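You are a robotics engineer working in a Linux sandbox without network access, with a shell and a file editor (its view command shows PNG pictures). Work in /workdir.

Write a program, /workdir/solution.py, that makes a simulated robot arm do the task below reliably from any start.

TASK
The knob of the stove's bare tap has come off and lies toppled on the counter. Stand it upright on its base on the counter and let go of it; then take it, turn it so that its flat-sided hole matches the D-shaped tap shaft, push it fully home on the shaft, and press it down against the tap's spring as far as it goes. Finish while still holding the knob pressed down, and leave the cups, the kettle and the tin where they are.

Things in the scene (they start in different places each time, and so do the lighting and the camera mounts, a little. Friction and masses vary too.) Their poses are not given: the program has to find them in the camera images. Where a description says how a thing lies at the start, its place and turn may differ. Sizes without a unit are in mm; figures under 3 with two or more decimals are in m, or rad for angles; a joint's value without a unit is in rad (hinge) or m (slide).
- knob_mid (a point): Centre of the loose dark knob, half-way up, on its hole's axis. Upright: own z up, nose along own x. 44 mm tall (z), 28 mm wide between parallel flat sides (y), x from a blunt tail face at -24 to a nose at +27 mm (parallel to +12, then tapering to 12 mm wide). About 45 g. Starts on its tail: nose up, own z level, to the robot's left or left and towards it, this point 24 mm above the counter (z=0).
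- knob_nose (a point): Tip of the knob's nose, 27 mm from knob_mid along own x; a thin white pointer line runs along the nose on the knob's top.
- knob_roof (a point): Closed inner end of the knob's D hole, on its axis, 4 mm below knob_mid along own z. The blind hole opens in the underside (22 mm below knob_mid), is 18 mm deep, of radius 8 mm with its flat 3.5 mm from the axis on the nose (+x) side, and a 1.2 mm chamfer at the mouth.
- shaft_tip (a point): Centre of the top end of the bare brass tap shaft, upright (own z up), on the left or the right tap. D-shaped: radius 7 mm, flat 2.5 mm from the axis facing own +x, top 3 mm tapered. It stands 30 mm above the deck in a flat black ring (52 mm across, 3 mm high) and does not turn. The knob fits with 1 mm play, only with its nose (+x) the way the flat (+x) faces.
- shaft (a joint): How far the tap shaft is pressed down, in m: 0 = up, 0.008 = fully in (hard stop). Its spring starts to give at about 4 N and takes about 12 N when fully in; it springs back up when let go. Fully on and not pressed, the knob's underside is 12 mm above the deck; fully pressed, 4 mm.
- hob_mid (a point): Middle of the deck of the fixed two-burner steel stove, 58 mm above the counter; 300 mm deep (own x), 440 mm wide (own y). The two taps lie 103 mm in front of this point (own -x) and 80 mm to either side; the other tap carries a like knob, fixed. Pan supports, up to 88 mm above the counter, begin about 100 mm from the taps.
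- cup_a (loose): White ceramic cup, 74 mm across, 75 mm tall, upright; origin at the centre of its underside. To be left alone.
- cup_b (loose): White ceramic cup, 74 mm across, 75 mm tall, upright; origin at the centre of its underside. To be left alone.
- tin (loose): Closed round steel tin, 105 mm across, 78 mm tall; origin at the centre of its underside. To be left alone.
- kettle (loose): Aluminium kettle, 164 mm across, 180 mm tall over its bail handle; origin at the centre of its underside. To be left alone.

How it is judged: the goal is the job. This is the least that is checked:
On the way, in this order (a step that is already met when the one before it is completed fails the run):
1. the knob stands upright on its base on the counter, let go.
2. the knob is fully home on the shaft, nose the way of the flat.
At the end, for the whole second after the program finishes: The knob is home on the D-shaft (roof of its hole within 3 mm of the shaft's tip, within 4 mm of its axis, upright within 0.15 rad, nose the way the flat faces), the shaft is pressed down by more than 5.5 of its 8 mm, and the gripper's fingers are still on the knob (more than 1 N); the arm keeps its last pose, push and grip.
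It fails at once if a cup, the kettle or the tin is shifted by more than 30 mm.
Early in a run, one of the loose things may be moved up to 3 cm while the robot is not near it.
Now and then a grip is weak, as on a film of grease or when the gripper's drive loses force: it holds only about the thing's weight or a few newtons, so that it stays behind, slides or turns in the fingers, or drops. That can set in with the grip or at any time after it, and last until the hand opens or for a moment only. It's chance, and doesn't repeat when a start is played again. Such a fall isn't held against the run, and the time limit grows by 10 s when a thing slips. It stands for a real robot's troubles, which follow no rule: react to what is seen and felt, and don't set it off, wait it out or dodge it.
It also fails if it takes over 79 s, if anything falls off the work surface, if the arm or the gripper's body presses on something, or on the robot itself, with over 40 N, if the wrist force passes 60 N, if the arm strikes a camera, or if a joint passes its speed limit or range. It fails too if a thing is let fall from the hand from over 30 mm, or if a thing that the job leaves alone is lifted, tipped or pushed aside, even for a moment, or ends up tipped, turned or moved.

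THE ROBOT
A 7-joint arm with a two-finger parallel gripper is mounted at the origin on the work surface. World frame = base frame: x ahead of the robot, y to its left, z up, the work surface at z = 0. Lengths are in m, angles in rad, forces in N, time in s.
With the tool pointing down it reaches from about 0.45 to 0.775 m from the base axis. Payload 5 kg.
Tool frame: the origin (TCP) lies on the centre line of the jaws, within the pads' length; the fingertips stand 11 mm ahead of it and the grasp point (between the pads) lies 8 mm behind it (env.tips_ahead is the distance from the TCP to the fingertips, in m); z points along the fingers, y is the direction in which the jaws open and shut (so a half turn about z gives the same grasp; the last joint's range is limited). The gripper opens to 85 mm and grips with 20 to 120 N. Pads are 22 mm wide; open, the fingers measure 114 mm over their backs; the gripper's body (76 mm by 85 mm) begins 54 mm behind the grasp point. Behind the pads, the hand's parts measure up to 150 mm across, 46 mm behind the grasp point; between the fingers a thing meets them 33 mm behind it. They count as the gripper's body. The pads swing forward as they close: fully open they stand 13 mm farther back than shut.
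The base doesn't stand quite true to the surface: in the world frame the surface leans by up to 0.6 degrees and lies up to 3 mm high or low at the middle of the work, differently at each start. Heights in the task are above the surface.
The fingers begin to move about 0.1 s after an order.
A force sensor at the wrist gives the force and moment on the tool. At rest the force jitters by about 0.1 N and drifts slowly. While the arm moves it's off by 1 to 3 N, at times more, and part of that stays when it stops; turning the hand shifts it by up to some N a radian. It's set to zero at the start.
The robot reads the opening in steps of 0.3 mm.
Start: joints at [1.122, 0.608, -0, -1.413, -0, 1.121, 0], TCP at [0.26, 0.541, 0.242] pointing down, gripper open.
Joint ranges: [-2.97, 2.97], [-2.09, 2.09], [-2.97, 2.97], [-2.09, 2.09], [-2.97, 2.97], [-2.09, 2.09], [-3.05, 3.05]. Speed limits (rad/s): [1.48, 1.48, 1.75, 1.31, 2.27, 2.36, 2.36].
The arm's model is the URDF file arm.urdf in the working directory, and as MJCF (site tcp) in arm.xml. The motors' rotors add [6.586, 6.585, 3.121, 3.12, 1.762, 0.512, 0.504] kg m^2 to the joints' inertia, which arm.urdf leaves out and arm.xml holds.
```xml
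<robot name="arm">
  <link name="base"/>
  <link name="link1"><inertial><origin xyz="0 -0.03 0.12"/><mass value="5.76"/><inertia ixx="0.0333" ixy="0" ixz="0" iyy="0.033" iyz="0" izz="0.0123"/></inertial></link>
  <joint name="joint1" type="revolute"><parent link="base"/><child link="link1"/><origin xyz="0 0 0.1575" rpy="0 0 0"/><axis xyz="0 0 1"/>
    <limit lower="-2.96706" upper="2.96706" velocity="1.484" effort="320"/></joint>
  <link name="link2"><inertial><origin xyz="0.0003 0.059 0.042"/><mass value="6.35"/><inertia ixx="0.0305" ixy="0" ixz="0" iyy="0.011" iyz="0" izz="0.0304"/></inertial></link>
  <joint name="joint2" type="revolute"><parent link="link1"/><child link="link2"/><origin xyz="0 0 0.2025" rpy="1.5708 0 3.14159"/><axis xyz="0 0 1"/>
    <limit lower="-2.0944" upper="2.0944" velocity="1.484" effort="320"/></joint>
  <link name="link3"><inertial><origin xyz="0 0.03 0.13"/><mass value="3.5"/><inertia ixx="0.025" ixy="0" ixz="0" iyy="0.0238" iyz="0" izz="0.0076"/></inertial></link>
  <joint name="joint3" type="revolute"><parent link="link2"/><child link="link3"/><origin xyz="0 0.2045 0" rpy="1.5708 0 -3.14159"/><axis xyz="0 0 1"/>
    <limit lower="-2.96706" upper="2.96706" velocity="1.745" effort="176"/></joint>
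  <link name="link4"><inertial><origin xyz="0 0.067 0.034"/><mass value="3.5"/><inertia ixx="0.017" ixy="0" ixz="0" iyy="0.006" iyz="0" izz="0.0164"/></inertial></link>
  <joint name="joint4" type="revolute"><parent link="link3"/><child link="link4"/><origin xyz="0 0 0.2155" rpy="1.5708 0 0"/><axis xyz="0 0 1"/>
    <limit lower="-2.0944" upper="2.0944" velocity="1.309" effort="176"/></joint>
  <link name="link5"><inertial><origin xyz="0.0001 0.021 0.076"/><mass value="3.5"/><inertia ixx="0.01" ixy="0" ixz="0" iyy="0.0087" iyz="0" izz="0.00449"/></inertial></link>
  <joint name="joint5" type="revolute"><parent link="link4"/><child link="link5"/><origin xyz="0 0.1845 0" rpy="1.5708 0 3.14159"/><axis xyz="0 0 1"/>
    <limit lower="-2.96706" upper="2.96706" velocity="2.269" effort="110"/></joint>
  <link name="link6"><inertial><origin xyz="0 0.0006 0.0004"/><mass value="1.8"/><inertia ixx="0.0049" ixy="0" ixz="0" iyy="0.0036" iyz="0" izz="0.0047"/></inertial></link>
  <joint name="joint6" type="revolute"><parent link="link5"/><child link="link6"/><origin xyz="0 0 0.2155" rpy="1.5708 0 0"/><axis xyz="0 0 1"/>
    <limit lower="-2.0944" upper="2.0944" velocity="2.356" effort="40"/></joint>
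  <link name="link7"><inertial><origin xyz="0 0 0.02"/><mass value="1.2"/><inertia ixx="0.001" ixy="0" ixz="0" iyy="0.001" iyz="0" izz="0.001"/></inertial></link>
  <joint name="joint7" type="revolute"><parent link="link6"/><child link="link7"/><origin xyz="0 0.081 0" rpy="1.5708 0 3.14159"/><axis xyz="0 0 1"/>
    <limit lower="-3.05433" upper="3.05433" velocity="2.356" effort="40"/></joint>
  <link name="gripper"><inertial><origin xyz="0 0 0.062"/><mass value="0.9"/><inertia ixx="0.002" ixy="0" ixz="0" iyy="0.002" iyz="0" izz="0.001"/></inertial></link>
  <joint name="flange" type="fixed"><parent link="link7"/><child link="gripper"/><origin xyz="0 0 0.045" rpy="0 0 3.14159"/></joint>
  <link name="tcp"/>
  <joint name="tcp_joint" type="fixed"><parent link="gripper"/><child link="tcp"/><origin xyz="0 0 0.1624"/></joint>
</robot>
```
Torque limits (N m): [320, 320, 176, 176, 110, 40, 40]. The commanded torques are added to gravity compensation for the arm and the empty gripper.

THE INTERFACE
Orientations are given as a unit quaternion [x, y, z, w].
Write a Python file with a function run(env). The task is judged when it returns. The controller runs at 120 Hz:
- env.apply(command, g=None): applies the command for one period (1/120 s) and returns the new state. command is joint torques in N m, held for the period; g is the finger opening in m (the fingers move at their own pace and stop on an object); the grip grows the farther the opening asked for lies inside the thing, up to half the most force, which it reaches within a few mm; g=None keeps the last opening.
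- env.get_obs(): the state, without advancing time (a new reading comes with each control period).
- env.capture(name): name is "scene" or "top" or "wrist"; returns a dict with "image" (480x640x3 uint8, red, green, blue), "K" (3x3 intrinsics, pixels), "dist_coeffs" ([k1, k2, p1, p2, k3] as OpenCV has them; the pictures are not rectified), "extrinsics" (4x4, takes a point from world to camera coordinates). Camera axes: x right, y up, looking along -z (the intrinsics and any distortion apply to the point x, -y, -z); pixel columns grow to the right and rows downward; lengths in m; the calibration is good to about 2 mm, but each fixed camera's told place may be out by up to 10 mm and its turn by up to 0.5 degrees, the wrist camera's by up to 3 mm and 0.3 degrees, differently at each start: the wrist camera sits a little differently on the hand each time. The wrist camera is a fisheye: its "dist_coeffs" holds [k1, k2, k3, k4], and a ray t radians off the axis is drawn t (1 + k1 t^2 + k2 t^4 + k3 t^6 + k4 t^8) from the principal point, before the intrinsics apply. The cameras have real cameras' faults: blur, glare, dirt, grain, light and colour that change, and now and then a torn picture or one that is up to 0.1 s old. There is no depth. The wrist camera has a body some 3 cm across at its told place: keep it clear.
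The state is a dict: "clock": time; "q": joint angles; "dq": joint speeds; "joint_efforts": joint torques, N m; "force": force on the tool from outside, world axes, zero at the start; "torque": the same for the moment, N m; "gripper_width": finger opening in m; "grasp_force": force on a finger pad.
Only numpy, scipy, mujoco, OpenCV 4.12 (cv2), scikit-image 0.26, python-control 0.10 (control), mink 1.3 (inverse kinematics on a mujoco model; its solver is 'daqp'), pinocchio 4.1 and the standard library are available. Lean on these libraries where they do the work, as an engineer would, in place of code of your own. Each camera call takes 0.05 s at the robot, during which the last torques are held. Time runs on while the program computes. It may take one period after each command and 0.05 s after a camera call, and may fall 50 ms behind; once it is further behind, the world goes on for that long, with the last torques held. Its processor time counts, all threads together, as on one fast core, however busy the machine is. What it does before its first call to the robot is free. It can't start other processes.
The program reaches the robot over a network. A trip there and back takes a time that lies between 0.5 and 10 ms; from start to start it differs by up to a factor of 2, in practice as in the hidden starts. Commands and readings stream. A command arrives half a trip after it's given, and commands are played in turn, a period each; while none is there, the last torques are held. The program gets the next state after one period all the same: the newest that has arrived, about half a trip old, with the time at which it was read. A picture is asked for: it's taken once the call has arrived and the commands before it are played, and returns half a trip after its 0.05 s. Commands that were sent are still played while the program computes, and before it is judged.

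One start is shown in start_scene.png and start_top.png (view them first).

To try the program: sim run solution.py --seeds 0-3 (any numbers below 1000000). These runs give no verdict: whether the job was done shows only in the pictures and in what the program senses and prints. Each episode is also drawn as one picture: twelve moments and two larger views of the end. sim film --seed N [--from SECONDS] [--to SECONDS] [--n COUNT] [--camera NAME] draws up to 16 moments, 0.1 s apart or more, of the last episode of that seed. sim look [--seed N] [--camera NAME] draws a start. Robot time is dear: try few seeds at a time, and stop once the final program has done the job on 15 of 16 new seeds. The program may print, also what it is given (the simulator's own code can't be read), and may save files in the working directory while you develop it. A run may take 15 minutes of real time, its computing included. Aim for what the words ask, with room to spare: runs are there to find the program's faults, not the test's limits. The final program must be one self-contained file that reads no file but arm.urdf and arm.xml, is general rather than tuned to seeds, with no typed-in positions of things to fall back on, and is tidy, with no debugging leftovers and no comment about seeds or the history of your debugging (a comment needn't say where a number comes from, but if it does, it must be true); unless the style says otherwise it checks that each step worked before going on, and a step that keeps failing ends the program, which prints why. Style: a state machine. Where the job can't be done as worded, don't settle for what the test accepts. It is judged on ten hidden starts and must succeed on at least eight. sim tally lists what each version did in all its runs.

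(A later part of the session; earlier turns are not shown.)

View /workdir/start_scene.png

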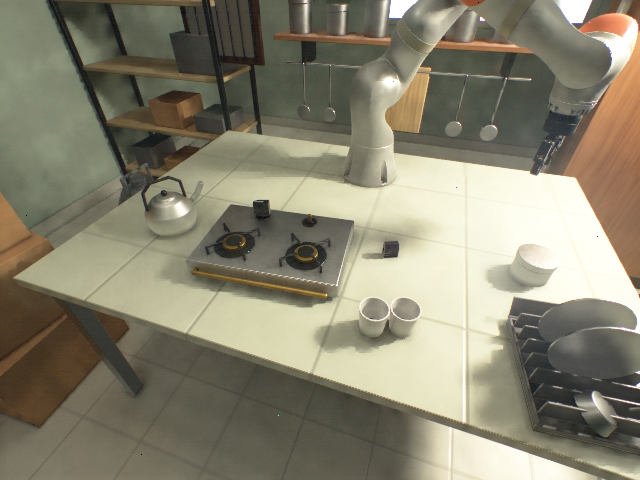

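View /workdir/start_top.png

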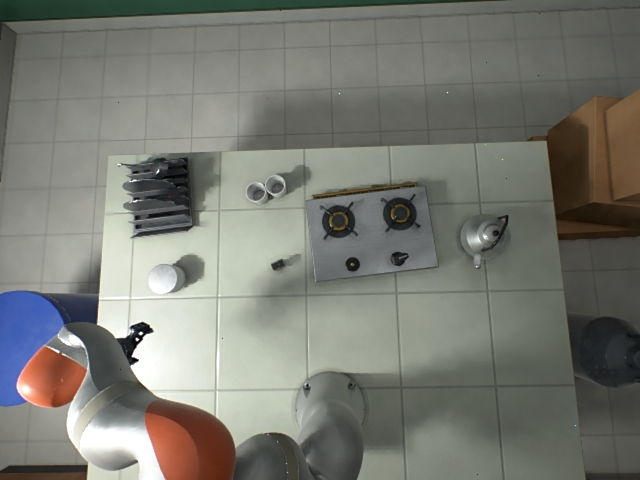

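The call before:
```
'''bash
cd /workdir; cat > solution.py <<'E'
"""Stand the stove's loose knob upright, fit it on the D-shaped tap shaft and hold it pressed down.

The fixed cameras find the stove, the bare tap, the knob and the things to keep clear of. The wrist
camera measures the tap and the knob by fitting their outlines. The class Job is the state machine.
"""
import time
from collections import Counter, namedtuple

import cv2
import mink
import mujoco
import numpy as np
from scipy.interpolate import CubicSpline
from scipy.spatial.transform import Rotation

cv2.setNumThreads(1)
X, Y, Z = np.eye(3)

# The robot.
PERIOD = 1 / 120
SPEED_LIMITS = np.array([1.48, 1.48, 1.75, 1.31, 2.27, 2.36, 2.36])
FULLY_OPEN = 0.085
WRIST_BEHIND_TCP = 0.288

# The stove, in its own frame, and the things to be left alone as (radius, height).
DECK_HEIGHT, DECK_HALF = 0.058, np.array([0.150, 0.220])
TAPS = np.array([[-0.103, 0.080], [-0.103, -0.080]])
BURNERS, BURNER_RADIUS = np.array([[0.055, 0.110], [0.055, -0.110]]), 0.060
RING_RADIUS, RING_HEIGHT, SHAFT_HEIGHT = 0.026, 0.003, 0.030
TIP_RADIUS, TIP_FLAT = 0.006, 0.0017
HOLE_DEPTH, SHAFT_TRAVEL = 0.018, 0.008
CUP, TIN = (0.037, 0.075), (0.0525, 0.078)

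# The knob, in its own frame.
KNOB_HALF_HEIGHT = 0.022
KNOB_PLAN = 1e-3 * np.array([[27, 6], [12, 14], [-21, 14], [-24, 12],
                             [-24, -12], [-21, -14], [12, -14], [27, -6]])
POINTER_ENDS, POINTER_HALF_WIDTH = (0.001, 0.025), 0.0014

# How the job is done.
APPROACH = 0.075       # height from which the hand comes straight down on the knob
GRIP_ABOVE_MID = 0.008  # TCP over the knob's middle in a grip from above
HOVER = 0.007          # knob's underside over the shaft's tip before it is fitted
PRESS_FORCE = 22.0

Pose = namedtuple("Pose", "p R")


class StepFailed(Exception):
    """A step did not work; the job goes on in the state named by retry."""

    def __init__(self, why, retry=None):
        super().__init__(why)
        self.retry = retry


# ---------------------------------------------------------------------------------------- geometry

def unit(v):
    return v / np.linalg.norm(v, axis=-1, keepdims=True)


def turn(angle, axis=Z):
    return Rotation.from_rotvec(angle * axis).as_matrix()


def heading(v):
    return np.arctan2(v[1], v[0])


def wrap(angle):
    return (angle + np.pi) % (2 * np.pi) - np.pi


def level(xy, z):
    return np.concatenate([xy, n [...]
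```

```text
seed 1: ran (53.54 s, 0.11 s of it while the program computed)
  peaks (forces smoothed over 0.04 s; joint_speed as a share of its limit): {'wrist_N': 28.6, 'joint_speed': 0.81}
  printed:
      0.3 s  survey
      1.4 s  measure_tap
                intersect_sightings [ 509.56 -246.95   58.45] [ 1.56 -1.65 -0.47] 0.19
                find_flat -46.0 3
      7.4 s  search_knob
      8.2 s  measure_knob
                find_knob fit 0.50 ptr 1.0 [574.5  245.31  22.13] up [ 1.  0. -0.] x [0. 0.] z [0.16 0.99]
     12.0 s  shift
     16.9 s  measure_knob
                find_knob fit 0.46 ptr -0.6 [427.52 288.96  24.39] up [ 1.  0. -0.] x [-0.  0.] z [-0.37  0.93]
                find_knob fit 0.45 ptr -0.6 [427.36 288.9   24.04] up [ 1.  0. -0.] x [-0.  0.] z [-0.36  0.93]
     24.2 s  roll
     32.2 s  measure_knob
                find_knob fit 0.44 ptr 1.0 [427.73 288.38  20.74] up [0. 0. 1.] x [ 0.35 -0.94] z [0. 0.]
     36.0 s  take
                find_pointer [-2.11  0.02  0.  ]
                find_pointer [-2.4   0.04  0.  ]
     38.8 s  carry
                find_pointer [-2.14  0.05  0.  ]
     42.2 s  fit_on_shaft
     43.4 s  press
                find_pointer [-2.11  0.12 -0.  ]
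             knob 22.0 of 26 mm down, slid 0.0 mm, 17.5 N felt, grip 62 N
             failed: the knob is on the shaft, but not held fully down
     44.9 s  regrip
     45.9 s  press
                find_pointer [-3.99 -0.4   0.  ]
             knob 22.0 of 26 mm down, slid 4.0 mm, 19.5 N felt, grip 63 N
             failed: the knob is on the shaft, but not held fully down
     47.5 s  regrip
     48.6 s  press
                find_pointer [-8.97 -2.25 -0.02]
             knob 17.1 of 26 mm down, slid 14.5 mm, -3.1 N felt, grip 4 N
             failed: the knob is on the shaft, but not held fully down
     49.6 s  regrip
     50.7 s  press
                find_pointer [-2.56 -0.41 -0.  ]
             knob 25.1 of 26 mm down, slid 1.0 mm, 19.2 N felt, grip 63 N
     52.2 s  done: the knob is home and held pressed down
       final offset [ 0.55  0.04 -0.  ] F [-1.56  0.36 22.57] wrist mean 5 max gap 0.067
seed 1 drawn, picture: /workdir/pics/film_22_1.png

real	1m32.394s
user	0m0.029s
sys	0m0.033s
```

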